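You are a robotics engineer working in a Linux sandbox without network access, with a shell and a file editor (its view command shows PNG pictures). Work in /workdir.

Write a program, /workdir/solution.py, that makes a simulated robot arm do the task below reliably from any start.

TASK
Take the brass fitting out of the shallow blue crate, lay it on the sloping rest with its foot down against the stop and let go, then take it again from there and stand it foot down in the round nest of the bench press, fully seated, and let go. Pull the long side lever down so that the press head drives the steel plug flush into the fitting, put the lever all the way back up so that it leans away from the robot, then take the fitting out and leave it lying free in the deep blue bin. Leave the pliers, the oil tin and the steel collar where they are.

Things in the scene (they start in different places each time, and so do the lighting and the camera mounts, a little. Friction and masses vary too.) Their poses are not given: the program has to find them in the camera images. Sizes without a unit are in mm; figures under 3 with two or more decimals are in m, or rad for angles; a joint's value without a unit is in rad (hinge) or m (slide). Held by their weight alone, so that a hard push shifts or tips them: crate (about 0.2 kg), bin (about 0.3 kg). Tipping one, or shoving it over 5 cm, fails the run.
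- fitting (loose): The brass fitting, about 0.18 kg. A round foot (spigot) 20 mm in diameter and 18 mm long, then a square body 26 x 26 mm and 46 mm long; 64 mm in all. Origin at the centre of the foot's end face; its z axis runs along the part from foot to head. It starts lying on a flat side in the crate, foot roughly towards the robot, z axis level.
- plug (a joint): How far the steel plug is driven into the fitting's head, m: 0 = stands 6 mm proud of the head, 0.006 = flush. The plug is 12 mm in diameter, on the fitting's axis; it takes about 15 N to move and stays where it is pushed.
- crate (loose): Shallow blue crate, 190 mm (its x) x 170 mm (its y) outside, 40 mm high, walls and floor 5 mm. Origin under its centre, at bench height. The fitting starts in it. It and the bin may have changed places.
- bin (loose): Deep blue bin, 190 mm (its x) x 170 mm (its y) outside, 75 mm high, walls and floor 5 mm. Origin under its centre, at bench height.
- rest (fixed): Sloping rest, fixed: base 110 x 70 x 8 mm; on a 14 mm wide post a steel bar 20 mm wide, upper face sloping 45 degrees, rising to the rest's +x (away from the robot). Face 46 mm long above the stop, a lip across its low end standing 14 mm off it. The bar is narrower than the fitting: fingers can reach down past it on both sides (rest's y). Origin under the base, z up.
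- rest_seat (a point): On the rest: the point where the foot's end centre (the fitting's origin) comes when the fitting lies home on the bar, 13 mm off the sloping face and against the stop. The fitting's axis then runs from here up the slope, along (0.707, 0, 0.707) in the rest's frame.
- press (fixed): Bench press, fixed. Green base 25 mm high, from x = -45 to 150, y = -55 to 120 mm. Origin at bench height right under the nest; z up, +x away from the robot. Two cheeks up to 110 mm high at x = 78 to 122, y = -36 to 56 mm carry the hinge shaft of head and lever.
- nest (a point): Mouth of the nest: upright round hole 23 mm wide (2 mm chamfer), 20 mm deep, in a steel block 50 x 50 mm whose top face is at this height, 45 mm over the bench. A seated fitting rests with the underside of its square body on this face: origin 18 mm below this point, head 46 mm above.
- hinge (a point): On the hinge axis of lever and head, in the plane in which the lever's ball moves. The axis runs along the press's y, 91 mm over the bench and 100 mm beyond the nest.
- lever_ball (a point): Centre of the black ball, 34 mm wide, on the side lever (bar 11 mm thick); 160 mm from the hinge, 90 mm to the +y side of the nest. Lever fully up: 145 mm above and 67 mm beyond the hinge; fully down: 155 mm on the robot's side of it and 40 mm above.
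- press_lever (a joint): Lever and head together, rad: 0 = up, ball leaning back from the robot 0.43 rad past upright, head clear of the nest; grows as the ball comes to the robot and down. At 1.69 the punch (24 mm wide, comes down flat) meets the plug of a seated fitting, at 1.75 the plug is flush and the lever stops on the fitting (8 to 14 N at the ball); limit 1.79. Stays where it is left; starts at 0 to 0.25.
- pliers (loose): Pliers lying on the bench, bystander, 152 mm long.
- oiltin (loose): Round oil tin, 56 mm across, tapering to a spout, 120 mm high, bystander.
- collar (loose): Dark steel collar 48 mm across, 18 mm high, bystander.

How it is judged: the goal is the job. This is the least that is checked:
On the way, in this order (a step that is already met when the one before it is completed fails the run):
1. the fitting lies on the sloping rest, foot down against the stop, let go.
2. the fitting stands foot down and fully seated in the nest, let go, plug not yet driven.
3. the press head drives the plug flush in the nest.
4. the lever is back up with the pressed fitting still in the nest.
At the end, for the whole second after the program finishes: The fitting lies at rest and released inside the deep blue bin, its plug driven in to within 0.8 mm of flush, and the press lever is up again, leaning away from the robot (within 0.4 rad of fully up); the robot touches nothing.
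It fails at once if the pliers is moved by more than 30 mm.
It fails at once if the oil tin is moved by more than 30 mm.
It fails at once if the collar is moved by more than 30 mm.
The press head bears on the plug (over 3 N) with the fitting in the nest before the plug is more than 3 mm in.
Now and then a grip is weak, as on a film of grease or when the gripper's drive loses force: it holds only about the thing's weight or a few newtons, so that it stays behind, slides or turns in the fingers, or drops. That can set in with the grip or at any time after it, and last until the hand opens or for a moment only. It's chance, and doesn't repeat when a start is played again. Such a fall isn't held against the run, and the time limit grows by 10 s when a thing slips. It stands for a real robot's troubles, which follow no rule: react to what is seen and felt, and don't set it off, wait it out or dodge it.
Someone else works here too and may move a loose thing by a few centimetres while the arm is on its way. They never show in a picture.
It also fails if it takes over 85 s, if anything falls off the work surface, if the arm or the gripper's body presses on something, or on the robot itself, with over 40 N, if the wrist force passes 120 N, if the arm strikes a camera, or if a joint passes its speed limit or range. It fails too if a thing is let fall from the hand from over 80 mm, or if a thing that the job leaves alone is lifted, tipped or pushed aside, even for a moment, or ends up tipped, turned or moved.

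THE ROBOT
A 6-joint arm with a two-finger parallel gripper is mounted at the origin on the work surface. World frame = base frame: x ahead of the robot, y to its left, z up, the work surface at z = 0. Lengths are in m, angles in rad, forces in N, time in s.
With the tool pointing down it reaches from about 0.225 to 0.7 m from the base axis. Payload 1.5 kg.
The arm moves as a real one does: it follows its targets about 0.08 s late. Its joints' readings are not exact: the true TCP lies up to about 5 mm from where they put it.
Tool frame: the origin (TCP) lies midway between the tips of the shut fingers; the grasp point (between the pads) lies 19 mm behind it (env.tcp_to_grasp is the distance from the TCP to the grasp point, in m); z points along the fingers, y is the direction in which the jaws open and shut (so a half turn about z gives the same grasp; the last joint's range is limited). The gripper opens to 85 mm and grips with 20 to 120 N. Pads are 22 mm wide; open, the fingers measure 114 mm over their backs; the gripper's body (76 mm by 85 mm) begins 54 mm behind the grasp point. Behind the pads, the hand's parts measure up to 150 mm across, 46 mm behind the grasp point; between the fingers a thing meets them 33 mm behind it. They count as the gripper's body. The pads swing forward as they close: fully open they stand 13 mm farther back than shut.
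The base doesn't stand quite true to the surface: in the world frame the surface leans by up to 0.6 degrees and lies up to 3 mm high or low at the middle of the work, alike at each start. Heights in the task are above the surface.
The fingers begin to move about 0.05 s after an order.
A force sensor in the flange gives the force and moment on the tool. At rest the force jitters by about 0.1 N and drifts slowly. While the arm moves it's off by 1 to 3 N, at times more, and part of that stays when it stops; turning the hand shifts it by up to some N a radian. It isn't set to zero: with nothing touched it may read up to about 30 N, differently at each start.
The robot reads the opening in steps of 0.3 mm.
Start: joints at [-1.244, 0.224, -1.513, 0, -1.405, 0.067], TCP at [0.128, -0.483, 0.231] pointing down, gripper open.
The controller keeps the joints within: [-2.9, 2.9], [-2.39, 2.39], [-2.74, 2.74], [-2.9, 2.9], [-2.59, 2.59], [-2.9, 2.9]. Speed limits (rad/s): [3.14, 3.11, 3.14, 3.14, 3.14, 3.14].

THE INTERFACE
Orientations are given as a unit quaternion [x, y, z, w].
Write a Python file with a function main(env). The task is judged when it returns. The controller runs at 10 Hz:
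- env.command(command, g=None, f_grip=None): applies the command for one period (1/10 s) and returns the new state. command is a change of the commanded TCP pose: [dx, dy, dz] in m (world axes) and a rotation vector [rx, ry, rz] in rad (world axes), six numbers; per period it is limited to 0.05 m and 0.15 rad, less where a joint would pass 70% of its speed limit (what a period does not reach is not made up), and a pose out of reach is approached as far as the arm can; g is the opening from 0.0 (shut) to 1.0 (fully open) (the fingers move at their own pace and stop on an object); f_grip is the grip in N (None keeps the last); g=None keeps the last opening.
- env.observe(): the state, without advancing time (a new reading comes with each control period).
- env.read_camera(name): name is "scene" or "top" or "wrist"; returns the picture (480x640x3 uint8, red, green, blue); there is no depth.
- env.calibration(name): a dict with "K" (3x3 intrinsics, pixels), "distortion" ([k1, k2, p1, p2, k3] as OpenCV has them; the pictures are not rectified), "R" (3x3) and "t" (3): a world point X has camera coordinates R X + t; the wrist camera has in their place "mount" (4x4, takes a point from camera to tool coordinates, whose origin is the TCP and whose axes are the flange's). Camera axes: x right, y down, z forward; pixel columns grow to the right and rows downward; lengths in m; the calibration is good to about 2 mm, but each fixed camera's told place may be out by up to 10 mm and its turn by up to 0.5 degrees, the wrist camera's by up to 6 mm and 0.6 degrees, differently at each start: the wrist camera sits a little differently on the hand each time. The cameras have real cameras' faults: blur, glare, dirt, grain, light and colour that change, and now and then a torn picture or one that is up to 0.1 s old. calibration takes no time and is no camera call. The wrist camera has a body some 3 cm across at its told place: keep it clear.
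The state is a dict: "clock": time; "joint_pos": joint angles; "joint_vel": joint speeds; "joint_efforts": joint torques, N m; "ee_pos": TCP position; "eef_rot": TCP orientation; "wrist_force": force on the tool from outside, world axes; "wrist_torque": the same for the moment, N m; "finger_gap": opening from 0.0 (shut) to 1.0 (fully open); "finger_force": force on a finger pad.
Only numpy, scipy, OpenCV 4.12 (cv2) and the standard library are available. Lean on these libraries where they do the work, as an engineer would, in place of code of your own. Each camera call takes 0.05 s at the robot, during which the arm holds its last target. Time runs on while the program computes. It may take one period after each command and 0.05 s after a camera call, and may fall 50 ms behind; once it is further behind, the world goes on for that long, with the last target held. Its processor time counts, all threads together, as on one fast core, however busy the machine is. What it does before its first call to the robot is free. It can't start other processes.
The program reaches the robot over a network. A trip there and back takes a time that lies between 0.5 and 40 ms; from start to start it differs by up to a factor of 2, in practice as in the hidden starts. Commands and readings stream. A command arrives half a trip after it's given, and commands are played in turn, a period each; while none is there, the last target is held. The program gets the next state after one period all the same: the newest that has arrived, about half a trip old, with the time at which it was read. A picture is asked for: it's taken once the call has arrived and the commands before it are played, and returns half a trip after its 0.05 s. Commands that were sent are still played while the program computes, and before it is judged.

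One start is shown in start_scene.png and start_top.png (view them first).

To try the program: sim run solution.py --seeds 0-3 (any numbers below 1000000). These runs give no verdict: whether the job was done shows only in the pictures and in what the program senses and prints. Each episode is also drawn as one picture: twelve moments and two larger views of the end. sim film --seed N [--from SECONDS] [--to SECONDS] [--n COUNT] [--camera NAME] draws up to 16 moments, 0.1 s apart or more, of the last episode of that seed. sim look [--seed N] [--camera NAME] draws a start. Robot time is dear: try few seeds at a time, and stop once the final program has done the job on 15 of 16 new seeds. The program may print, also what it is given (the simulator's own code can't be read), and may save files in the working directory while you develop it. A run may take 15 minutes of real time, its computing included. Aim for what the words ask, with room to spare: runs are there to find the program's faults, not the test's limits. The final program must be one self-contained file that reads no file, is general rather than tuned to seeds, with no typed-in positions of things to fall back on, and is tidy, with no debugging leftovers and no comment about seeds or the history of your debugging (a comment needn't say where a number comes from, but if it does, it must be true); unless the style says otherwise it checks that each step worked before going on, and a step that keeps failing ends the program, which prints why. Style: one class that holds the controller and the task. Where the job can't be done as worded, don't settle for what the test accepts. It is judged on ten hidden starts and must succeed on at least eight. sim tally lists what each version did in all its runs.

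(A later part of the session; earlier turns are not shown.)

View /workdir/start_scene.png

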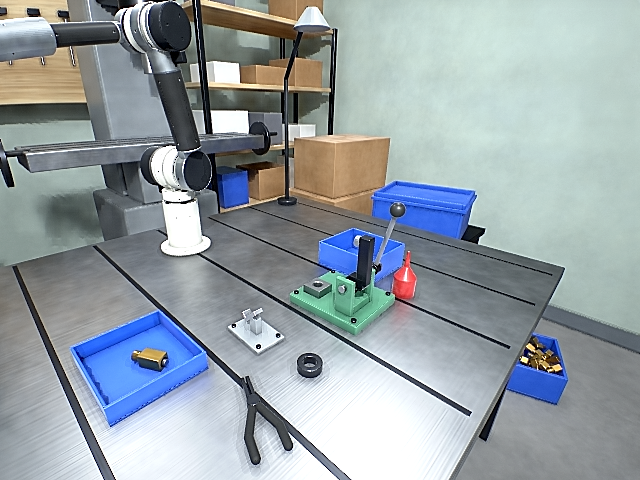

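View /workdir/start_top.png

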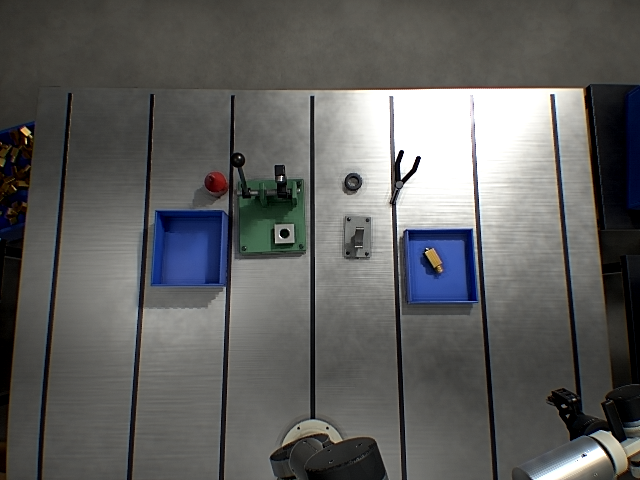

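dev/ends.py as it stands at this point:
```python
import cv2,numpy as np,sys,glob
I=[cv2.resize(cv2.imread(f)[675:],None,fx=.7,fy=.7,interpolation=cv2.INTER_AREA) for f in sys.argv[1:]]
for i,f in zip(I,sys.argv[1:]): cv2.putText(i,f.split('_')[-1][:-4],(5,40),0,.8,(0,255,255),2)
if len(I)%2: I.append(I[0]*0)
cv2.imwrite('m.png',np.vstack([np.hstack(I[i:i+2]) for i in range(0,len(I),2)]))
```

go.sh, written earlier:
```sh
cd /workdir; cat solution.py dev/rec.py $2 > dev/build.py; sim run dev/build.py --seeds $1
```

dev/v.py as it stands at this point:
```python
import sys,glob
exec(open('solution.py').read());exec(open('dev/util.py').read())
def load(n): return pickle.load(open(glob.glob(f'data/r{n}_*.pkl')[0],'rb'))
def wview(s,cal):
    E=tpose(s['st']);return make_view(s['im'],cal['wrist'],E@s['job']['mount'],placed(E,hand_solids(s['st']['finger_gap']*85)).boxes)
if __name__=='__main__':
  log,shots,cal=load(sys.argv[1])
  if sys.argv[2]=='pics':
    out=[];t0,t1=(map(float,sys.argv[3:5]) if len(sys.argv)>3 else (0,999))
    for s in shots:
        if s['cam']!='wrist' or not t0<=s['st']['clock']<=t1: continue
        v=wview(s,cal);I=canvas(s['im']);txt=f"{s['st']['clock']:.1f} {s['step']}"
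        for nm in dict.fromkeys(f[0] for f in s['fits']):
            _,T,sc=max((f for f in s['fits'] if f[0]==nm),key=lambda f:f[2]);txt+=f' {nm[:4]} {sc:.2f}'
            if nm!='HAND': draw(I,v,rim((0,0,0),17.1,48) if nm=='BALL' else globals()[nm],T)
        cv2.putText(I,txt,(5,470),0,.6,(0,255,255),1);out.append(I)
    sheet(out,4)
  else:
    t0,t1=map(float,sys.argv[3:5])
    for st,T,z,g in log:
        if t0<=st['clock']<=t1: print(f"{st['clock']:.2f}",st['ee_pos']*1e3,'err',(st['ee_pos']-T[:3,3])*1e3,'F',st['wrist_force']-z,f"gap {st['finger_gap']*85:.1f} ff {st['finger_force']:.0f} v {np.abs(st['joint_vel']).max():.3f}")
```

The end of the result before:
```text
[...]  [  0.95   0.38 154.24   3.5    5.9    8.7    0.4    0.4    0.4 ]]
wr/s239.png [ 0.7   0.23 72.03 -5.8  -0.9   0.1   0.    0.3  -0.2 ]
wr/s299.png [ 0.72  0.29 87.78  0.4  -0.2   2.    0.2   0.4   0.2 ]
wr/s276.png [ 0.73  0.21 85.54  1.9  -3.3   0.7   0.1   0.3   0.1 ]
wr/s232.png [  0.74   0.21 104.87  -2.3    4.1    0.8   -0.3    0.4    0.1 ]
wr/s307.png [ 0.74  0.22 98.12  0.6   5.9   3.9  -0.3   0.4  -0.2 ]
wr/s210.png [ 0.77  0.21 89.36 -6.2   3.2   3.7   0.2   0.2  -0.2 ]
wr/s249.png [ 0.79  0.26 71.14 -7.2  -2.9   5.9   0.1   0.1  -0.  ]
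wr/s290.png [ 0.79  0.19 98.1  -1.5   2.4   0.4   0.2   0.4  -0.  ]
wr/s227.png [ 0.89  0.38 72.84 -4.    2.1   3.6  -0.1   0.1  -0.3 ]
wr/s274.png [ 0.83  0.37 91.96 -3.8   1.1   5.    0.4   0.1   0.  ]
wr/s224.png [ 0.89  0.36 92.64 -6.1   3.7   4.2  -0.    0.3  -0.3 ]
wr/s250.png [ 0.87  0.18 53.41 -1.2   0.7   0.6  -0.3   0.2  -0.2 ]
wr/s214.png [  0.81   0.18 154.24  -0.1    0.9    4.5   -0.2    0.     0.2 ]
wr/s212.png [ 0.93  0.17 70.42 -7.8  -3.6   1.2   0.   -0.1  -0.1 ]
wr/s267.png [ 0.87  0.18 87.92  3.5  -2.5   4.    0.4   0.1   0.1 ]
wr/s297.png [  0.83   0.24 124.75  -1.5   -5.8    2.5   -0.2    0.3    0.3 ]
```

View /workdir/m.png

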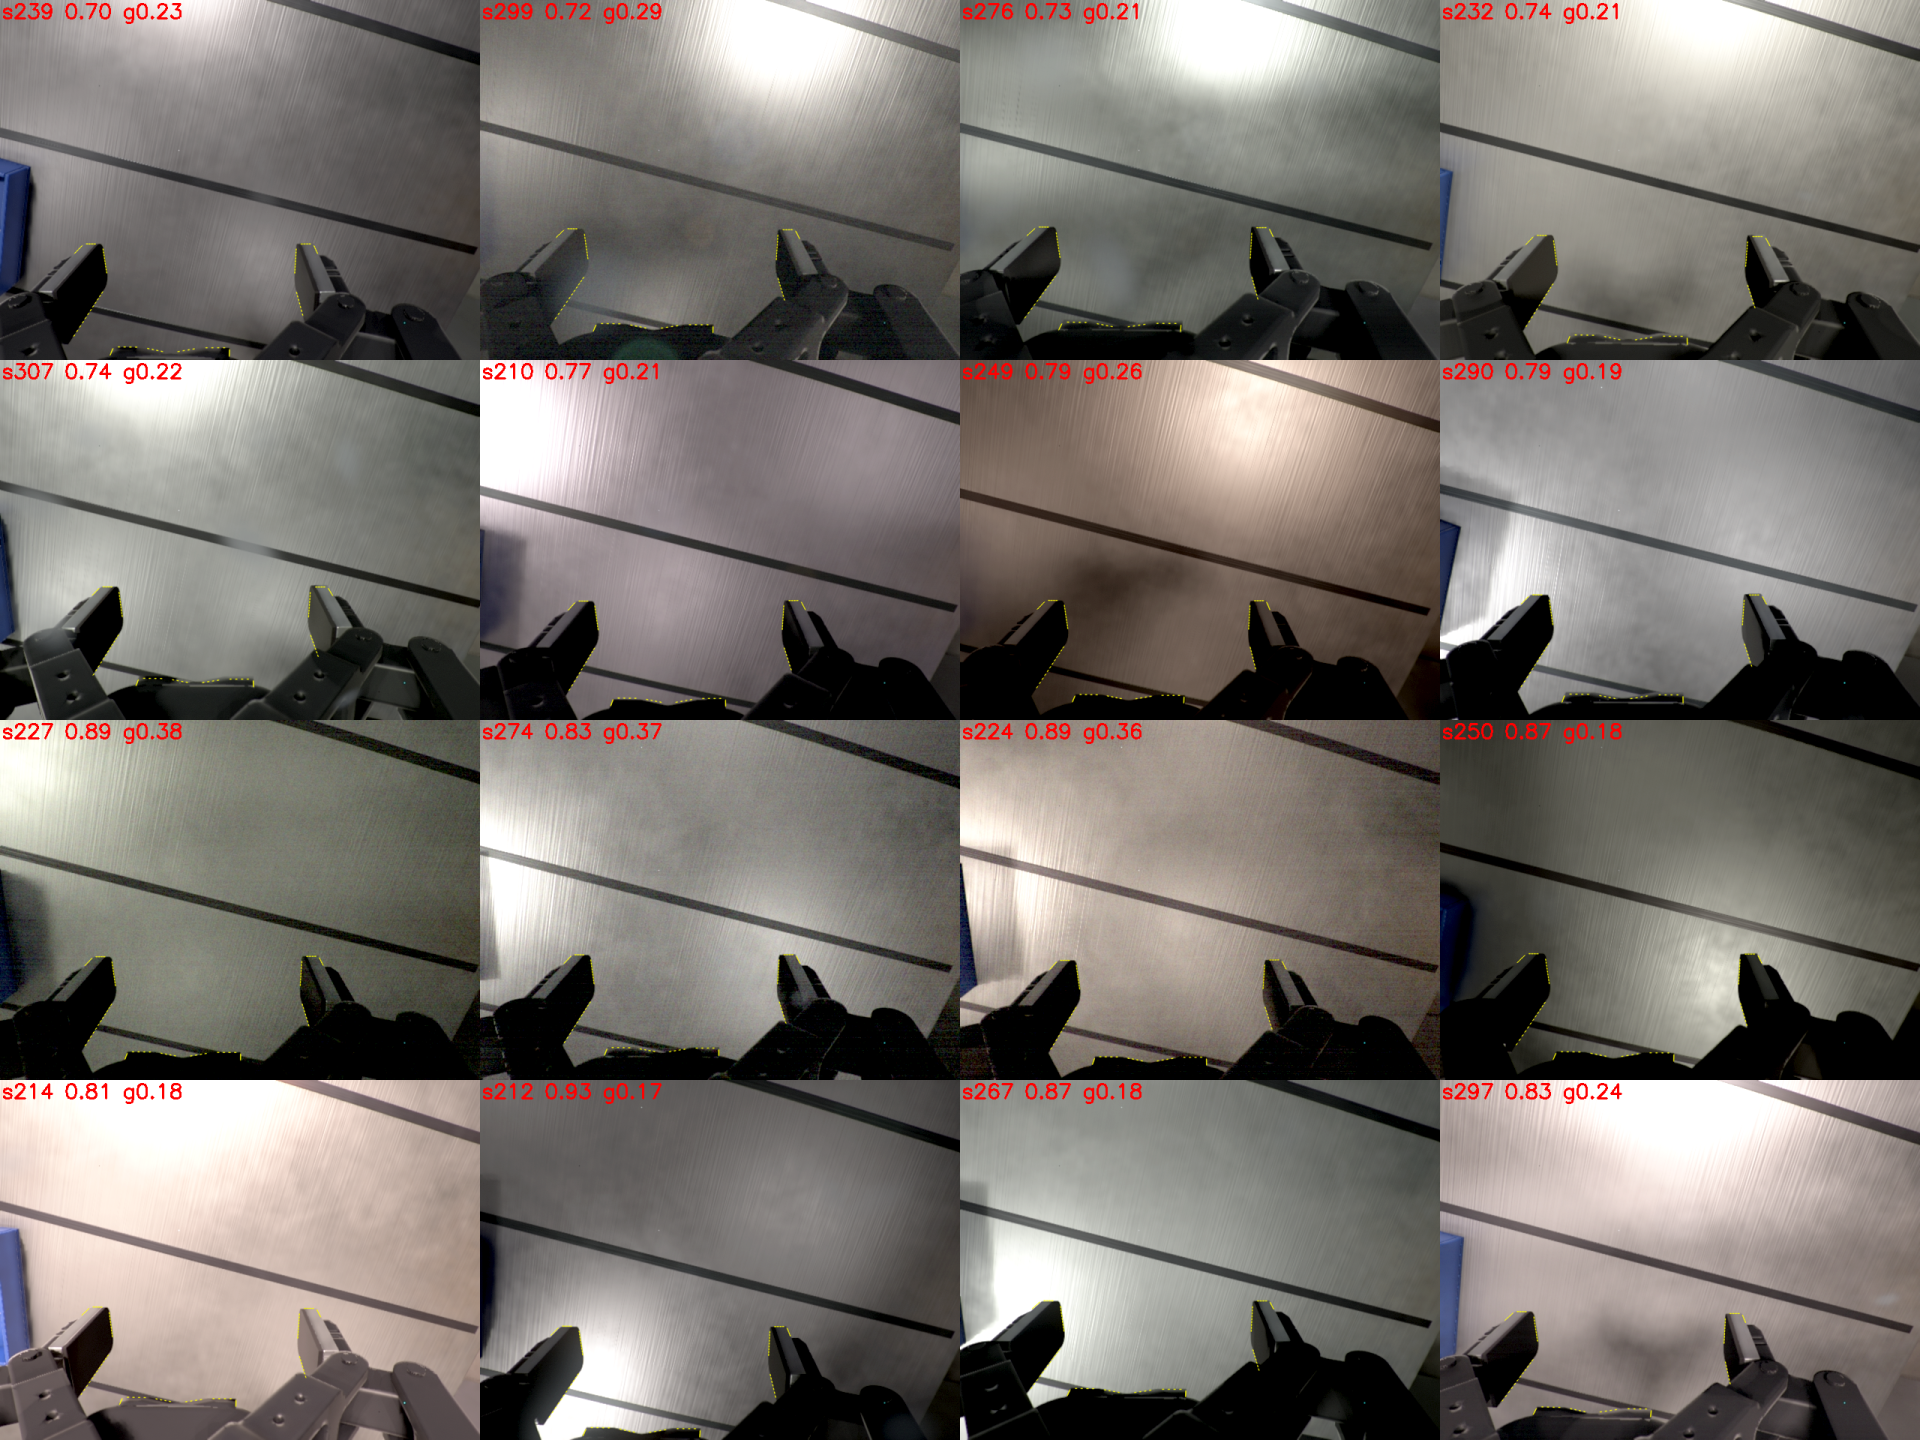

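```bash
cd /workdir && bash dev/go.sh 299,250,214,18 2>&1 | tail -90
```

```text
seed 299: ran (43.93 s, 0.78 s of it while the program computed)
  peaks (forces smoothed over 0.04 s; joint_speed as a share of its limit): {'wrist_N': 49.22, 'joint_speed': 0.53}
  printed:
      0.0 s  survey
      2.5 s  pick_up
      6.0 s  lay_on_rest
     11.8 s  take_from_rest
     14.6 s  stand_in_nest
     20.1 s  pull_lever
     28.3 s  raise_lever
     33.1 s  take_from_nest
     37.0 s  put_in_bin
     42.6 s  done: the pressed fitting lies in the bin
    log 18
seed 250: ran (45.73 s, 0.68 s of it while the program computed)
  peaks (forces smoothed over 0.04 s; joint_speed as a share of its limit): {'wrist_N': 42.16, 'joint_speed': 0.54}
  printed:
      0.0 s  survey
      2.5 s  pick_up
      6.2 s  lay_on_rest
     12.4 s  take_from_rest
     15.2 s  stand_in_nest
     21.0 s  pull_lever
     29.8 s  raise_lever
     34.7 s  take_from_nest
     38.6 s  put_in_bin
     44.4 s  done: the pressed fitting lies in the bin
    log 19
seed 214: ran (45.21 s, 0.9 s of it while the program computed)
  peaks (forces smoothed over 0.04 s; joint_speed as a share of its limit): {'wrist_N': 41.61, 'joint_speed': 0.52}; upsets: ['bin was moved 24 mm at 25.8 s']
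  printed:
      0.0 s  survey
      2.5 s  pick_up
      6.5 s  lay_on_rest
     12.7 s  take_from_rest
     15.4 s  stand_in_nest
     21.1 s  pull_lever
     29.3 s  raise_lever
     34.4 s  take_from_nest
     38.3 s  put_in_bin
     43.9 s  done: the pressed fitting lies in the bin
    log 20
seed 18: ran (46.43 s, 0.63 s of it while the program computed)
  peaks (forces smoothed over 0.04 s; joint_speed as a share of its limit): {'wrist_N': 38.21, 'joint_speed': 0.55}; upsets: ['bin was moved 35 mm at 40.1 s']
  printed:
      0.0 s  survey
      2.6 s  pick_up
      6.3 s  lay_on_rest
     13.3 s  take_from_rest
     16.0 s  stand_in_nest
     21.9 s  pull_lever
     30.1 s  raise_lever
     35.0 s  take_from_nest
     38.8 s  put_in_bin
     45.1 s  done: the pressed fitting lies in the bin
    log 21
seed 18 drawn, picture: /workdir/pics/film_29_18.png
seed 214 drawn, picture: /workdir/pics/film_29_214.png
seed 250 drawn, picture: /workdir/pics/film_29_250.png
seed 299 drawn, picture: /workdir/pics/film_29_299.png
4 run
```

```bash
cd /workdir && cat > dev/t15.py <<'EOF'
import pickle,glob,types,sys
exec(open('solution.py').read())
for n in (18,19,20,21):
    log,sh,cal=pickle.load(open(glob.glob(f'data/r{n}_*')[0],'rb'));row=[]
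    for s in sh:
        best={}
        for nm,T,sc in s['fits']: best[nm]=max(best.get(nm,0),sc)
        if best: row.append(s['step'][:9]+':'+','.join(f'{k[:3]}{v:.2f}' for k,v in best.items()))
    print(n,' '.join(row),'\n')
EOF
python3 dev/t15.py; python3 dev/ends.py pics/film_29_*; awk 'length>120{print FNR": "length}' solution.py; grep -n "#" solution.py | grep -v "# ---"
```

View /workdir/m.png

```text
18 survey:PRE0.82,CRA0.79,BIN0.63 survey:HAN0.83,PRE0.60,RES0.65 pick_up:FIT0.63,CRA0.71 pick_up:FIT0.47 lay_on_re:FIT0.51,RES0.58 lay_on_re:FIT0.74,RES0.69 take_from:FIT0.78 take_from:FIT0.69 stand_in_:FIT0.71,PRE0.63 stand_in_:FIT0.78 pull_leve:BAL0.67 pull_leve:BAL0.61 raise_lev:BAL0.73 take_from:FIT0.68 take_from:FIT0.71 put_in_bi:FIT0.74,BIN0.78 put_in_bi:FIT0.67,BIN0.73 put_in_bi:FIT0.56 

19 survey:PRE0.83,CRA0.71,BIN0.80 survey:HAN0.89,PRE0.71,RES0.64 pick_up:FIT0.74,CRA0.87 pick_up:FIT0.65 lay_on_re:FIT0.68,RES0.66 lay_on_re:FIT0.80,RES0.60 take_from:FIT0.81 take_from:FIT0.72 stand_in_:FIT0.81,PRE0.66 stand_in_:FIT0.91 pull_leve:BAL0.98 pull_leve:BAL0.74 raise_lev:BAL0.97 take_from:FIT0.84 take_from:FIT0.81 put_in_bi:FIT0.79,BIN0.92 put_in_bi:FIT0.76,BIN0.75 put_in_bi:FIT0.74 

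20 survey:PRE0.77,CRA0.73,BIN0.73 survey:HAN0.88,PRE0.68,RES0.71 pick_up:FIT0.76,CRA0.82 pick_up:FIT0.78,CRA0.83 pick_up:FIT0.71 lay_on_re:FIT0.69,RES0.79 lay_on_re:FIT0.83,RES0.73 take_from:FIT0.88 take_from:FIT0.81 stand_in_:FIT0.82,PRE0.68 stand_in_:FIT0.82 pull_leve:BAL0.75 pull_leve:BAL0.76 raise_lev:BAL0.87 take_from:FIT0.83 take_from:FIT0.80 put_in_bi:FIT0.79,BIN0.90 put_in_bi:FIT0.87,BIN0.47 put_in_bi:FIT0.75 

21 survey:PRE0.78,CRA0.79,BIN0.66 survey:HAN0.92,PRE0.68,RES0.60 pick_up:FIT0.73,CRA0.57 pick_up:FIT0.51 lay_on_re:FIT0.65,RES0.63 lay_on_re:FIT0.76,RES0.67 take_from:FIT0.71 take_from:FIT0.58 stand_in_:FIT0.77,PRE0.75 stand_in_:FIT0.87 pull_leve:BAL0.92 pull_leve:BAL0.62 raise_lev:BAL0.95 take_from:FIT0.83 take_from:FIT0.74 put_in_bi:FIT0.71,BIN0.97 put_in_bi:FIT0.67,BIN0.89 put_in_bi:FIT0.62 

182:# The place of the seat on the rest, and the bolts, were measured in wrist pictures.
381:    colour = np.minimum(colour, float(255 / white.max()))    # keeps burnt-out glare white
455:# Joint axes, and the link that follows each joint, fitted to the robot's own readings.
461:FULL_GAP, BALL_GAP, WORK_GAP = 85, 62, 52    # mm
462:BALL_DEPTH = 17 * MM    # of the gripped ball's centre behind the TCP
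464:PRESS_FORCE = 27        # at the ball: about twice the most that the plug needs
465:FAR = 25 * MM           # clearances are not measured beyond this
559:        self.home = self.tool              # out of the top camera's way
560:        self.target = self.tool            # the pose last commanded
561:        self.gap = FULL_GAP                # the opening last commanded
564:        self.fitting = None                # where the fitting was last seen or let go
565:        self.held = None                   # its pose in the tool frame while it is held
567:        self.hinge_error = np.zeros(3)     # of the press's pose, as seen at the raised ball
568:        self.ball_give = None              # while the ball is gripped: yield in the lever's frame
1005:        brass = colour_mask(top, "not blue")    # glare can bleach it to white
```

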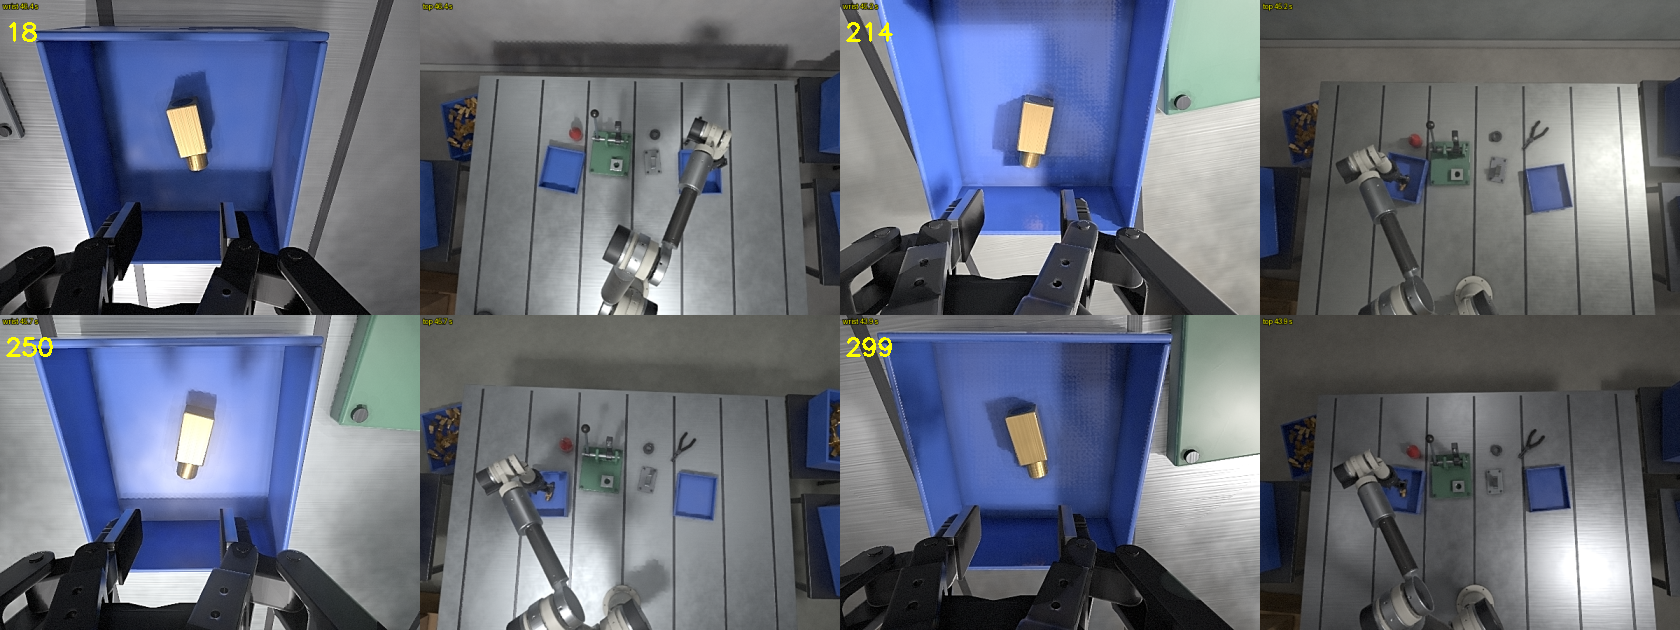

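```bash
cd /workdir && md5sum solution.py && sim run solution.py --seeds 500-505 2>&1 | tee val1.txt | tail -120
```

```text
529790b9092d4b668dfe5c6cec3d6a3e  solution.py
seed 500: ran (46.5 s, 0.87 s of it while the program computed)
  peaks (forces smoothed over 0.04 s; joint_speed as a share of its limit): {'wrist_N': 37.44, 'joint_speed': 0.55}; upsets: ['bin was moved 22 mm at 11.4 s']
  printed:
      0.0 s  survey
      2.4 s  pick_up
      6.2 s  lay_on_rest
     12.6 s  take_from_rest
     15.4 s  stand_in_nest
     21.2 s  pull_lever
     29.2 s  raise_lever
     34.2 s  take_from_nest
     38.1 s  put_in_bin
     45.1 s  done: the pressed fitting lies in the bin
seed 501: ran (43.69 s, 0.61 s of it while the program computed)
  peaks (forces smoothed over 0.04 s; joint_speed as a share of its limit): {'wrist_N': 38.67, 'joint_speed': 0.55}
  printed:
      0.0 s  survey
      2.4 s  pick_up
      6.0 s  lay_on_rest
     11.7 s  take_from_rest
     14.4 s  stand_in_nest
     20.0 s  pull_lever
     28.1 s  raise_lever
     33.1 s  take_from_nest
     37.0 s  put_in_bin
     42.3 s  done: the pressed fitting lies in the bin
seed 502: ran (45.49 s, 0.76 s of it while the program computed)
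  peaks (forces smoothed over 0.04 s; joint_speed as a share of its limit): {'wrist_N': 48.01, 'joint_speed': 0.55}; upsets: ['bin was moved 20 mm at 1.5 s']
  printed:
      0.0 s  survey
      2.4 s  pick_up
      5.9 s  lay_on_rest
     12.4 s  take_from_rest
     15.1 s  stand_in_nest
     20.9 s  pull_lever
     29.5 s  raise_lever
     34.5 s  take_from_nest
     38.4 s  put_in_bin
     44.1 s  done: the pressed fitting lies in the bin
seed 503: ran (58.57 s, 0.69 s of it while the program computed)
  peaks (forces smoothed over 0.04 s; joint_speed as a share of its limit): {'wrist_N': 49.65, 'joint_speed': 0.55}
  printed:
      0.0 s  survey
      2.4 s  pick_up
      6.2 s  lay_on_rest
     13.3 s  take_from_rest
     16.1 s  stand_in_nest
     17.5 s    the fitting has moved in the fingers
     17.5 s  lay_on_rest
     24.8 s  take_from_rest
     27.9 s  stand_in_nest
     33.6 s  pull_lever
     42.1 s  raise_lever
     47.1 s  take_from_nest
     51.0 s  put_in_bin
     57.2 s  done: the pressed fitting lies in the bin
seed 504: ran (60.82 s, 0.83 s of it while the program computed)
  peaks (forces smoothed over 0.04 s; joint_speed as a share of its limit): {'wrist_N': 41.73, 'joint_speed': 0.55}
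  printed:
      0.0 s  survey
      2.4 s  pick_up
      6.3 s  lay_on_rest
     13.3 s  take_from_rest
     16.1 s  stand_in_nest
     17.6 s    the fitting has moved in the fingers
     17.6 s  lay_on_rest
     24.4 s  take_from_rest
     27.5 s  stand_in_nest
     33.3 s  pull_lever
     41.7 s  raise_lever
     46.8 s  take_from_nest
     50.6 s  put_in_bin
     57.0 s  find_fitting
     59.5 s  done: the pressed fitting lies in the bin
seed 505: ran (46.29 s, 0.72 s of it while the program computed)
  peaks (forces smoothed over 0.04 s; joint_speed as a share of its limit): {'wrist_N': 43.92, 'joint_speed': 0.55}
  printed:
      0.0 s  survey
      2.4 s  pick_up
      6.1 s  lay_on_rest
     12.6 s  take_from_rest
     15.4 s  stand_in_nest
     21.8 s  pull_lever
     30.0 s  raise_lever
     35.0 s  take_from_nest
     38.9 s  put_in_bin
     44.9 s  done: the pressed fitting lies in the bin
seed 500 drawn, picture: /workdir/pics/film_35_500.png
seed 501 drawn, picture: /workdir/pics/film_35_501.png
seed 502 drawn, picture: /workdir/pics/film_35_502.png
seed 503 drawn, picture: /workdir/pics/film_35_503.png
seed 504 drawn, picture: /workdir/pics/film_35_504.png
seed 505 drawn, picture: /workdir/pics/film_35_505.png
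6 run
```

```bash
cd /workdir && sim film --seed 503 --from 15.0 --to 17.6 --n 12 --camera wrist; sim film --seed 504 --from 15.0 --to 17.6 --n 12 --camera wrist; ls -t pics | head -2
```

```text
picture: /workdir/pics/part_2_503.png
picture: /workdir/pics/part_3_504.png
part_3_504.png
part_2_503.png
```

View /workdir/pics/part_2_503.png

View /workdir/pics/part_3_504.png

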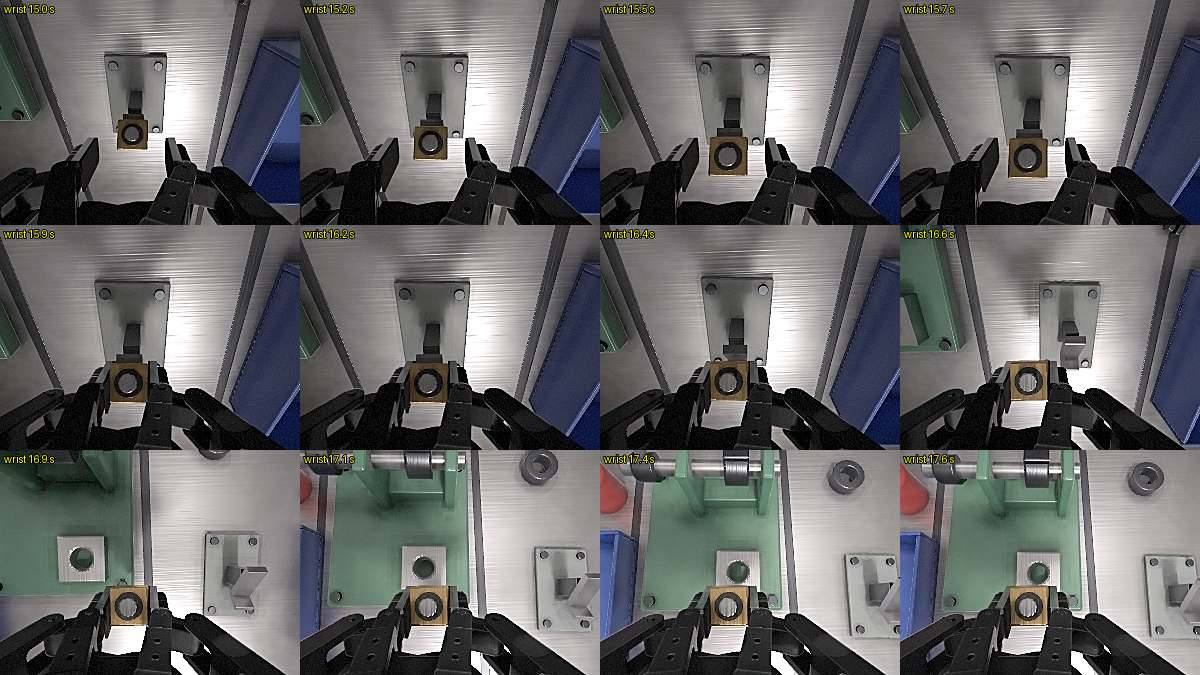

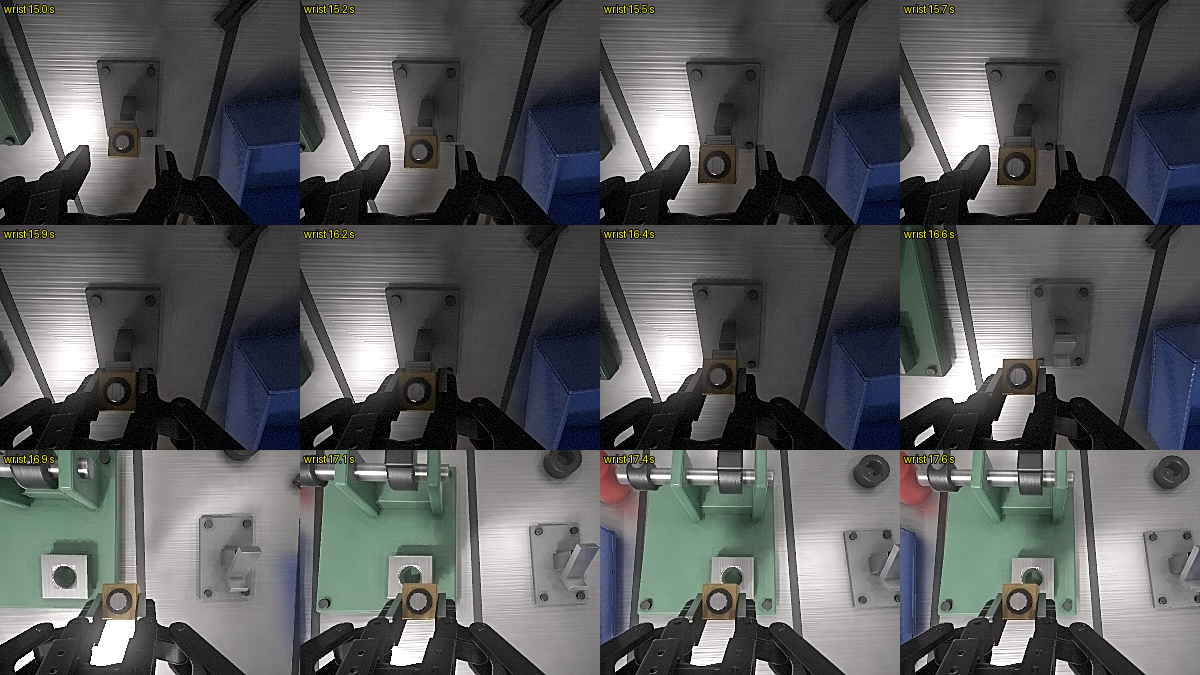

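```bash
cd /workdir && sim run solution.py --seeds 506-510 2>&1 | tee val2.txt | tail -120
```

```text
seed 506: ran (44.49 s, 0.74 s of it while the program computed)
  peaks (forces smoothed over 0.04 s; joint_speed as a share of its limit): {'wrist_N': 45.13, 'joint_speed': 0.54}; upsets: ['bin was moved 34 mm at 25.4 s']
  printed:
      0.0 s  survey
      2.5 s  pick_up
      6.0 s  lay_on_rest
     12.1 s  take_from_rest
     14.9 s  stand_in_nest
     20.6 s  pull_lever
     29.0 s  raise_lever
     34.0 s  take_from_nest
     37.9 s  put_in_bin
     43.1 s  done: the pressed fitting lies in the bin
seed 507: ran (45.29 s, 0.67 s of it while the program computed)
  peaks (forces smoothed over 0.04 s; joint_speed as a share of its limit): {'wrist_N': 50.73, 'joint_speed': 0.54}
  printed:
      0.0 s  survey
      2.4 s  pick_up
      6.0 s  lay_on_rest
     12.2 s  take_from_rest
     15.0 s  stand_in_nest
     20.9 s  pull_lever
     29.3 s  raise_lever
     34.2 s  take_from_nest
     38.1 s  put_in_bin
     43.9 s  done: the pressed fitting lies in the bin
seed 508: ran (45.86 s, 0.7 s of it while the program computed)
  peaks (forces smoothed over 0.04 s; joint_speed as a share of its limit): {'wrist_N': 45.15, 'joint_speed': 0.55}; upsets: ['bin was moved 34 mm at 40.2 s']
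  printed:
      0.0 s  survey
      2.5 s  pick_up
      6.1 s  lay_on_rest
     13.1 s  take_from_rest
     15.8 s  stand_in_nest
     21.6 s  pull_lever
     29.9 s  raise_lever
     34.9 s  take_from_nest
     38.8 s  put_in_bin
     44.5 s  done: the pressed fitting lies in the bin
seed 509: ran (46.37 s, 0.66 s of it while the program computed)
  peaks (forces smoothed over 0.04 s; joint_speed as a share of its limit): {'wrist_N': 38.52, 'joint_speed': 0.55}
  printed:
      0.0 s  survey
      2.5 s  pick_up
      6.2 s  lay_on_rest
     12.9 s  take_from_rest
     15.6 s  stand_in_nest
     21.5 s  pull_lever
     29.9 s  raise_lever
     34.8 s  take_from_nest
     38.7 s  put_in_bin
     45.0 s  done: the pressed fitting lies in the bin
seed 510: ran (44.13 s, 0.6 s of it while the program computed)
  peaks (forces smoothed over 0.04 s; joint_speed as a share of its limit): {'wrist_N': 38.02, 'joint_speed': 0.54}
  printed:
      0.0 s  survey
      2.4 s  pick_up
      5.5 s  lay_on_rest
     11.6 s  take_from_rest
     14.3 s  stand_in_nest
     19.9 s  pull_lever
     28.6 s  raise_lever
     33.5 s  take_from_nest
     37.4 s  put_in_bin
     42.8 s  done: the pressed fitting lies in the bin
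seed 506 drawn, picture: /workdir/pics/film_40_506.png
seed 507 drawn, picture: /workdir/pics/film_40_507.png
seed 508 drawn, picture: /workdir/pics/film_40_508.png
seed 509 drawn, picture: /workdir/pics/film_40_509.png
seed 510 drawn, picture: /workdir/pics/film_40_510.png
5 run
```

```bash
cd /workdir && sim run solution.py --seeds 511-515 2>&1 | tee val3.txt | tail -120; sim tally | tail -4
```

```text
seed 511: ran (44.16 s, 0.69 s of it while the program computed)
  peaks (forces smoothed over 0.04 s; joint_speed as a share of its limit): {'wrist_N': 41.04, 'joint_speed': 0.55}
  printed:
      0.0 s  survey
      2.4 s  pick_up
      5.4 s  lay_on_rest
     11.6 s  take_from_rest
     14.5 s  stand_in_nest
     20.4 s  pull_lever
     28.6 s  raise_lever
     33.6 s  take_from_nest
     37.5 s  put_in_bin
     42.8 s  done: the pressed fitting lies in the bin
seed 512: ran (43.98 s, 0.51 s of it while the program computed)
  peaks (forces smoothed over 0.04 s; joint_speed as a share of its limit): {'wrist_N': 41.5, 'joint_speed': 0.53}
  printed:
      0.0 s  survey
      2.4 s  pick_up
      5.8 s  lay_on_rest
     11.3 s  take_from_rest
     14.2 s  stand_in_nest
     19.9 s  pull_lever
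     28.1 s  raise_lever
     33.1 s  take_from_nest
     37.0 s  put_in_bin
     42.6 s  done: the pressed fitting lies in the bin
seed 513: ran (53.18 s, 1.02 s of it while the program computed)
  peaks (forces smoothed over 0.04 s; joint_speed as a share of its limit): {'wrist_N': 43.91, 'joint_speed': 0.55}; upsets: ['bin was moved 31 mm at 46.2 s']
  printed:
      0.0 s  survey
      2.5 s  pick_up
      6.3 s  lay_on_rest
      7.3 s    lost the fitting
      7.3 s  find_fitting
      9.7 s  pick_up
     12.5 s  lay_on_rest
     19.1 s  take_from_rest
     21.9 s  stand_in_nest
     27.8 s  pull_lever
     36.1 s  raise_lever
     41.1 s  take_from_nest
     45.0 s  put_in_bin
     51.8 s  done: the pressed fitting lies in the bin
seed 514: ran (44.72 s, 0.59 s of it while the program computed)
  peaks (forces smoothed over 0.04 s; joint_speed as a share of its limit): {'wrist_N': 38.41, 'joint_speed': 0.54}
  printed:
      0.0 s  survey
      2.4 s  pick_up
      5.9 s  lay_on_rest
     11.8 s  take_from_rest
     14.5 s  stand_in_nest
     20.3 s  pull_lever
     28.9 s  raise_lever
     33.9 s  take_from_nest
     37.8 s  put_in_bin
     43.4 s  done: the pressed fitting lies in the bin
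seed 515: ran (47.08 s, 0.58 s of it while the program computed)
  peaks (forces smoothed over 0.04 s; joint_speed as a share of its limit): {'wrist_N': 42.34, 'joint_speed': 0.55}
  printed:
      0.0 s  survey
      2.4 s  pick_up
      6.2 s  lay_on_rest
     12.8 s  take_from_rest
     15.7 s  stand_in_nest
     21.7 s  pull_lever
     30.4 s  raise_lever
     35.4 s  take_from_nest
     39.3 s  put_in_bin
     45.7 s  done: the pressed fitting lies in the bin
seed 511 drawn, picture: /workdir/pics/film_45_511.png
seed 512 drawn, picture: /workdir/pics/film_45_512.png
seed 513 drawn, picture: /workdir/pics/film_45_513.png
seed 514 drawn, picture: /workdir/pics/film_45_514.png
seed 515 drawn, picture: /workdir/pics/film_45_515.png
5 run
version 9, dev/build.py: 3 runs, on seeds 17-19; peak wrist force 43 N, highest fall 104 mm, largest shift of a thing to be left alone 0 mm
version 10, solution.py: 4 runs, on seeds 100-103; peak wrist force 48 N, highest fall 0 mm, largest shift of a thing to be left alone 0 mm
version 11, dev/build.py: 4 runs, on seeds 18,214,250,299; peak wrist force 49 N, highest fall 0 mm, largest shift of a thing to be left alone 0 mm
version 12, solution.py as it stands: 16 runs, on seeds 500-515; peak wrist force 51 N, highest fall 0 mm, largest shift of a thing to be left alone 0 mm
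```

```bash
cd /workdir && python3 dev/ends.py pics/film_35_50* pics/film_40_50[67]* && cp m.png m1.png && python3 dev/ends.py pics/film_40_50[89]* pics/film_40_510* pics/film_45_* && cp m.png m2.png; md5sum solution.py; grep -nE "open\(|seed|pickle|imread" solution.py
```

View /workdir/m1.png

View /workdir/m2.png

View /workdir/pics/film_45_513.png

```text
529790b9092d4b668dfe5c6cec3d6a3e  solution.py
```

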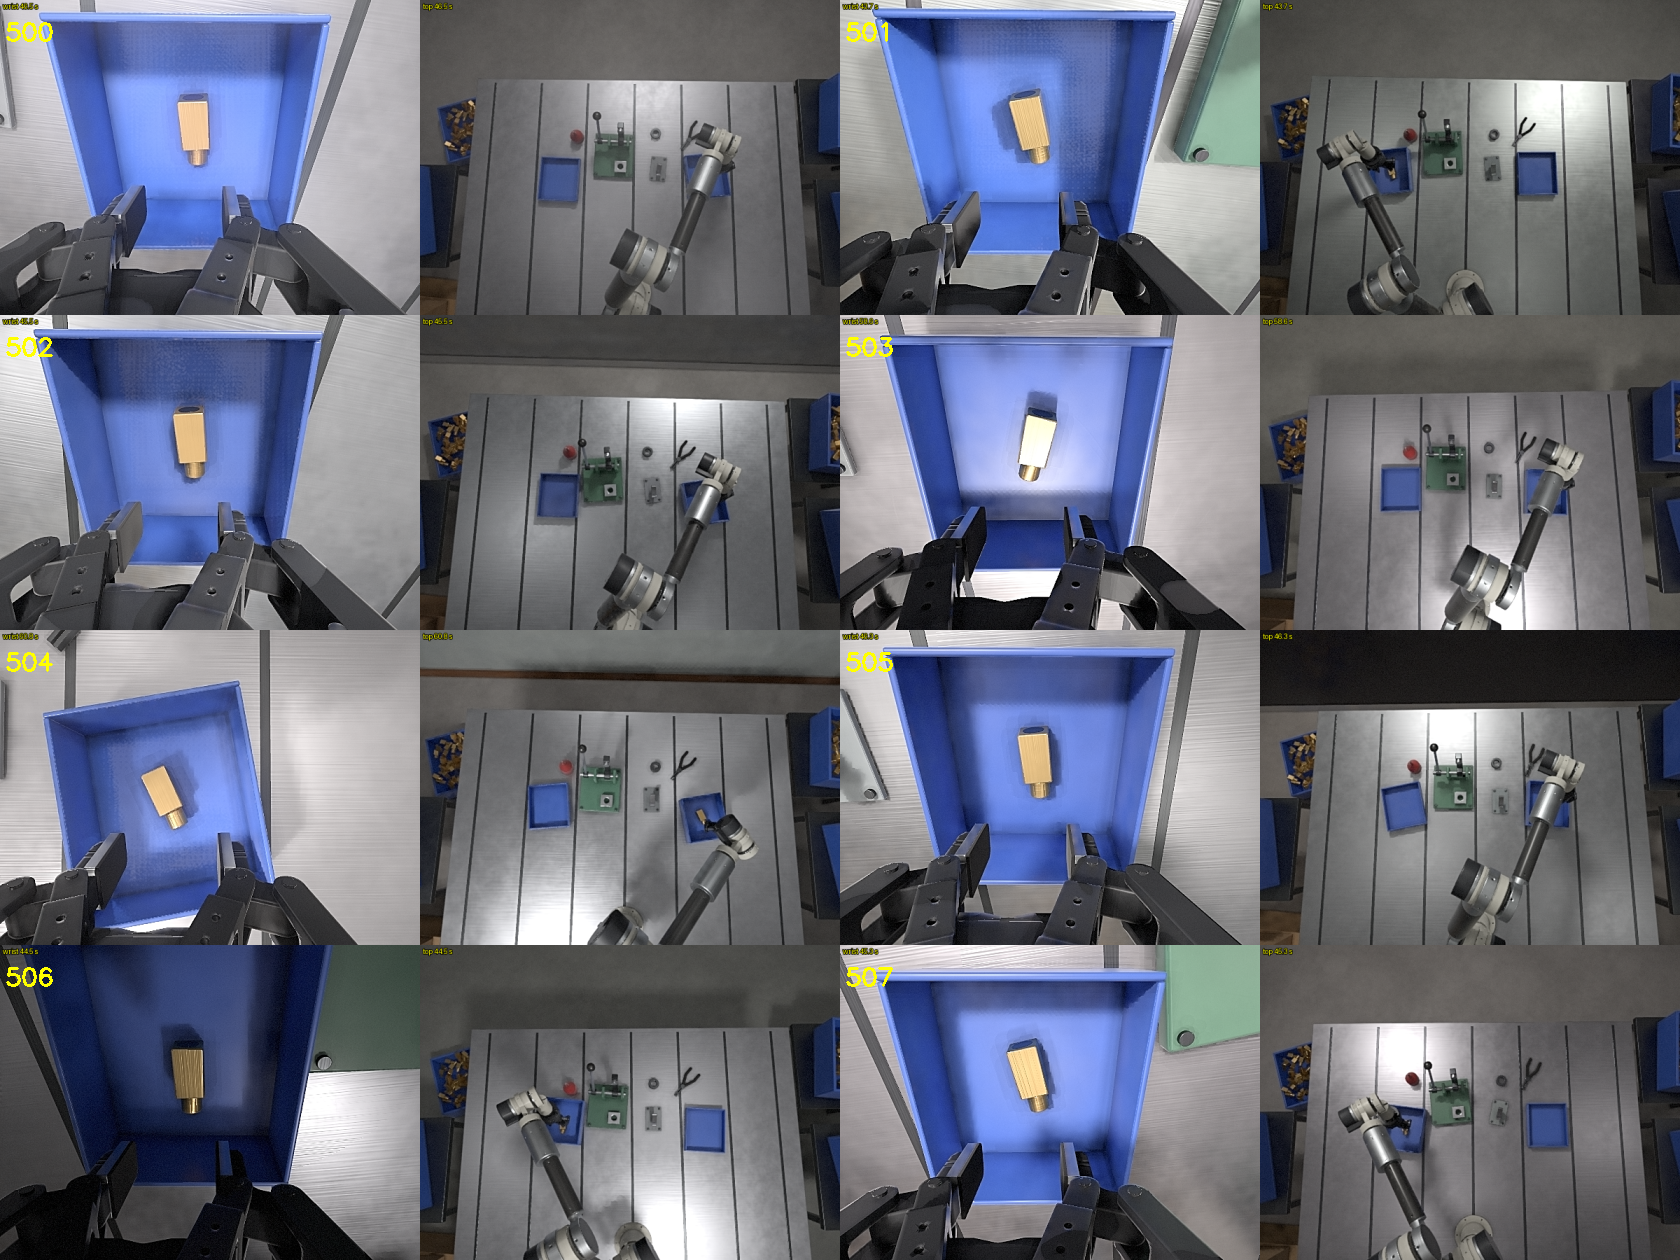

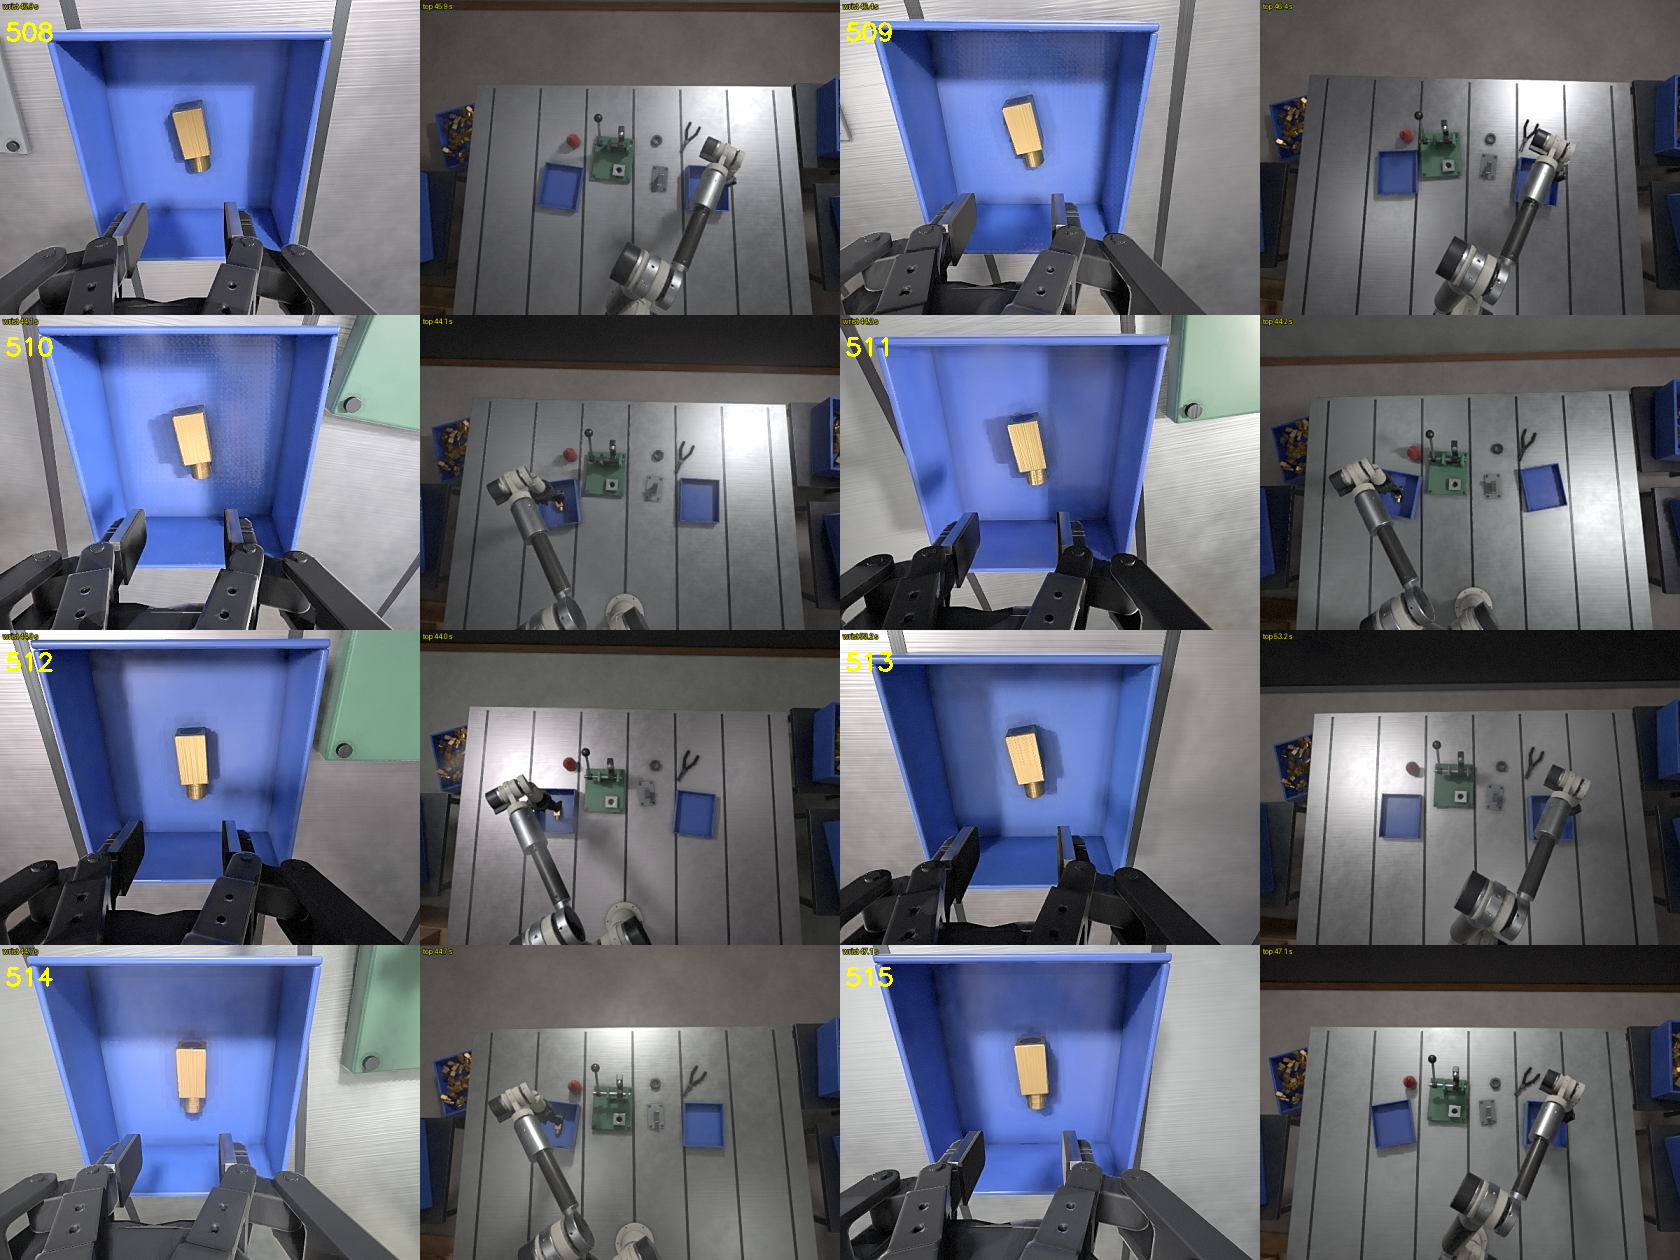

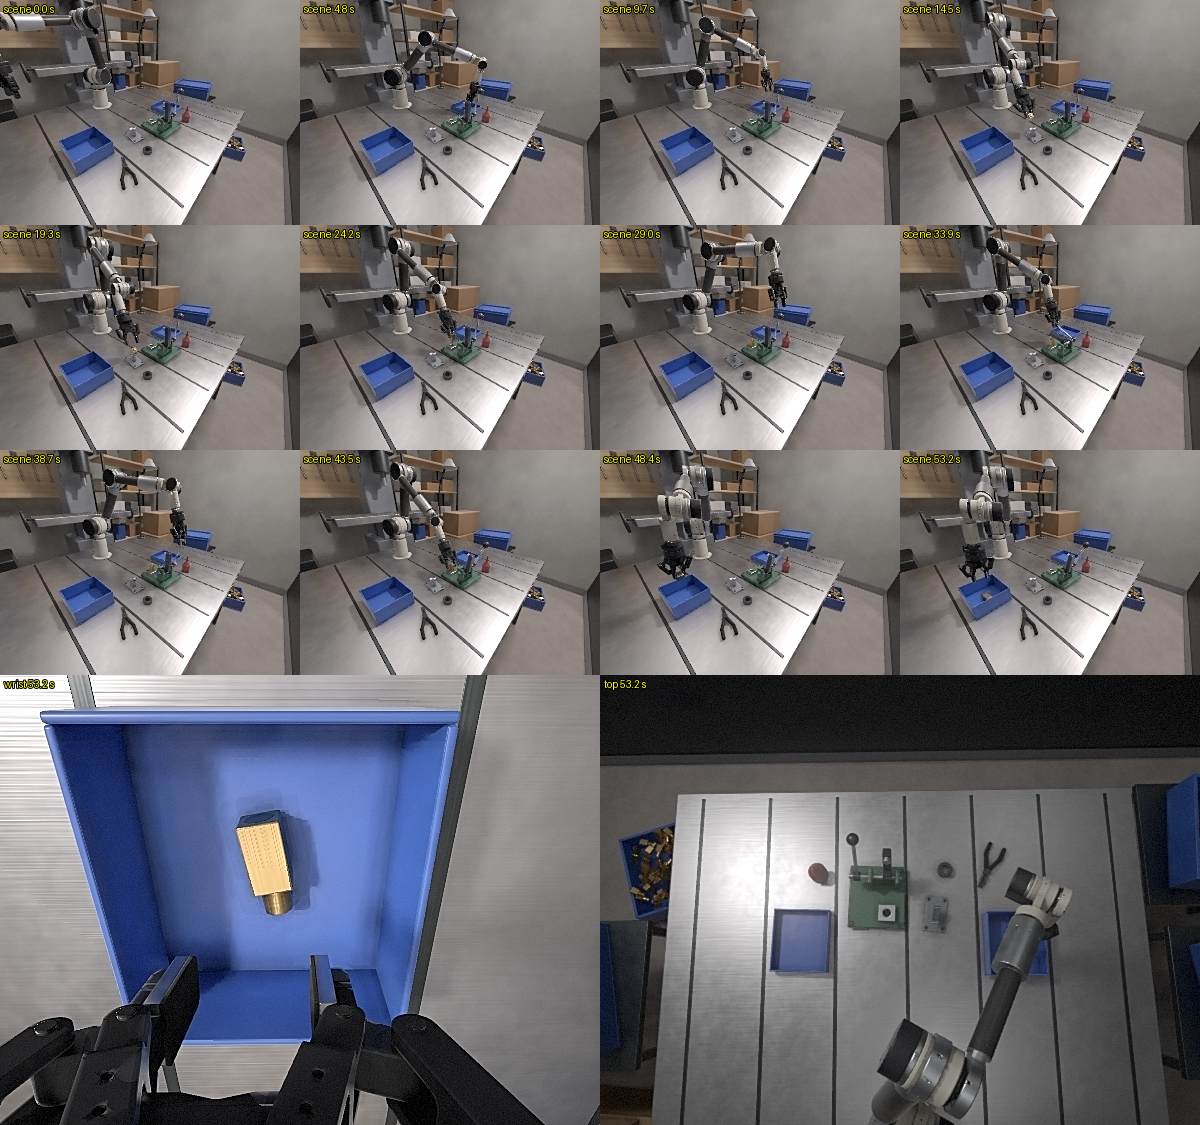

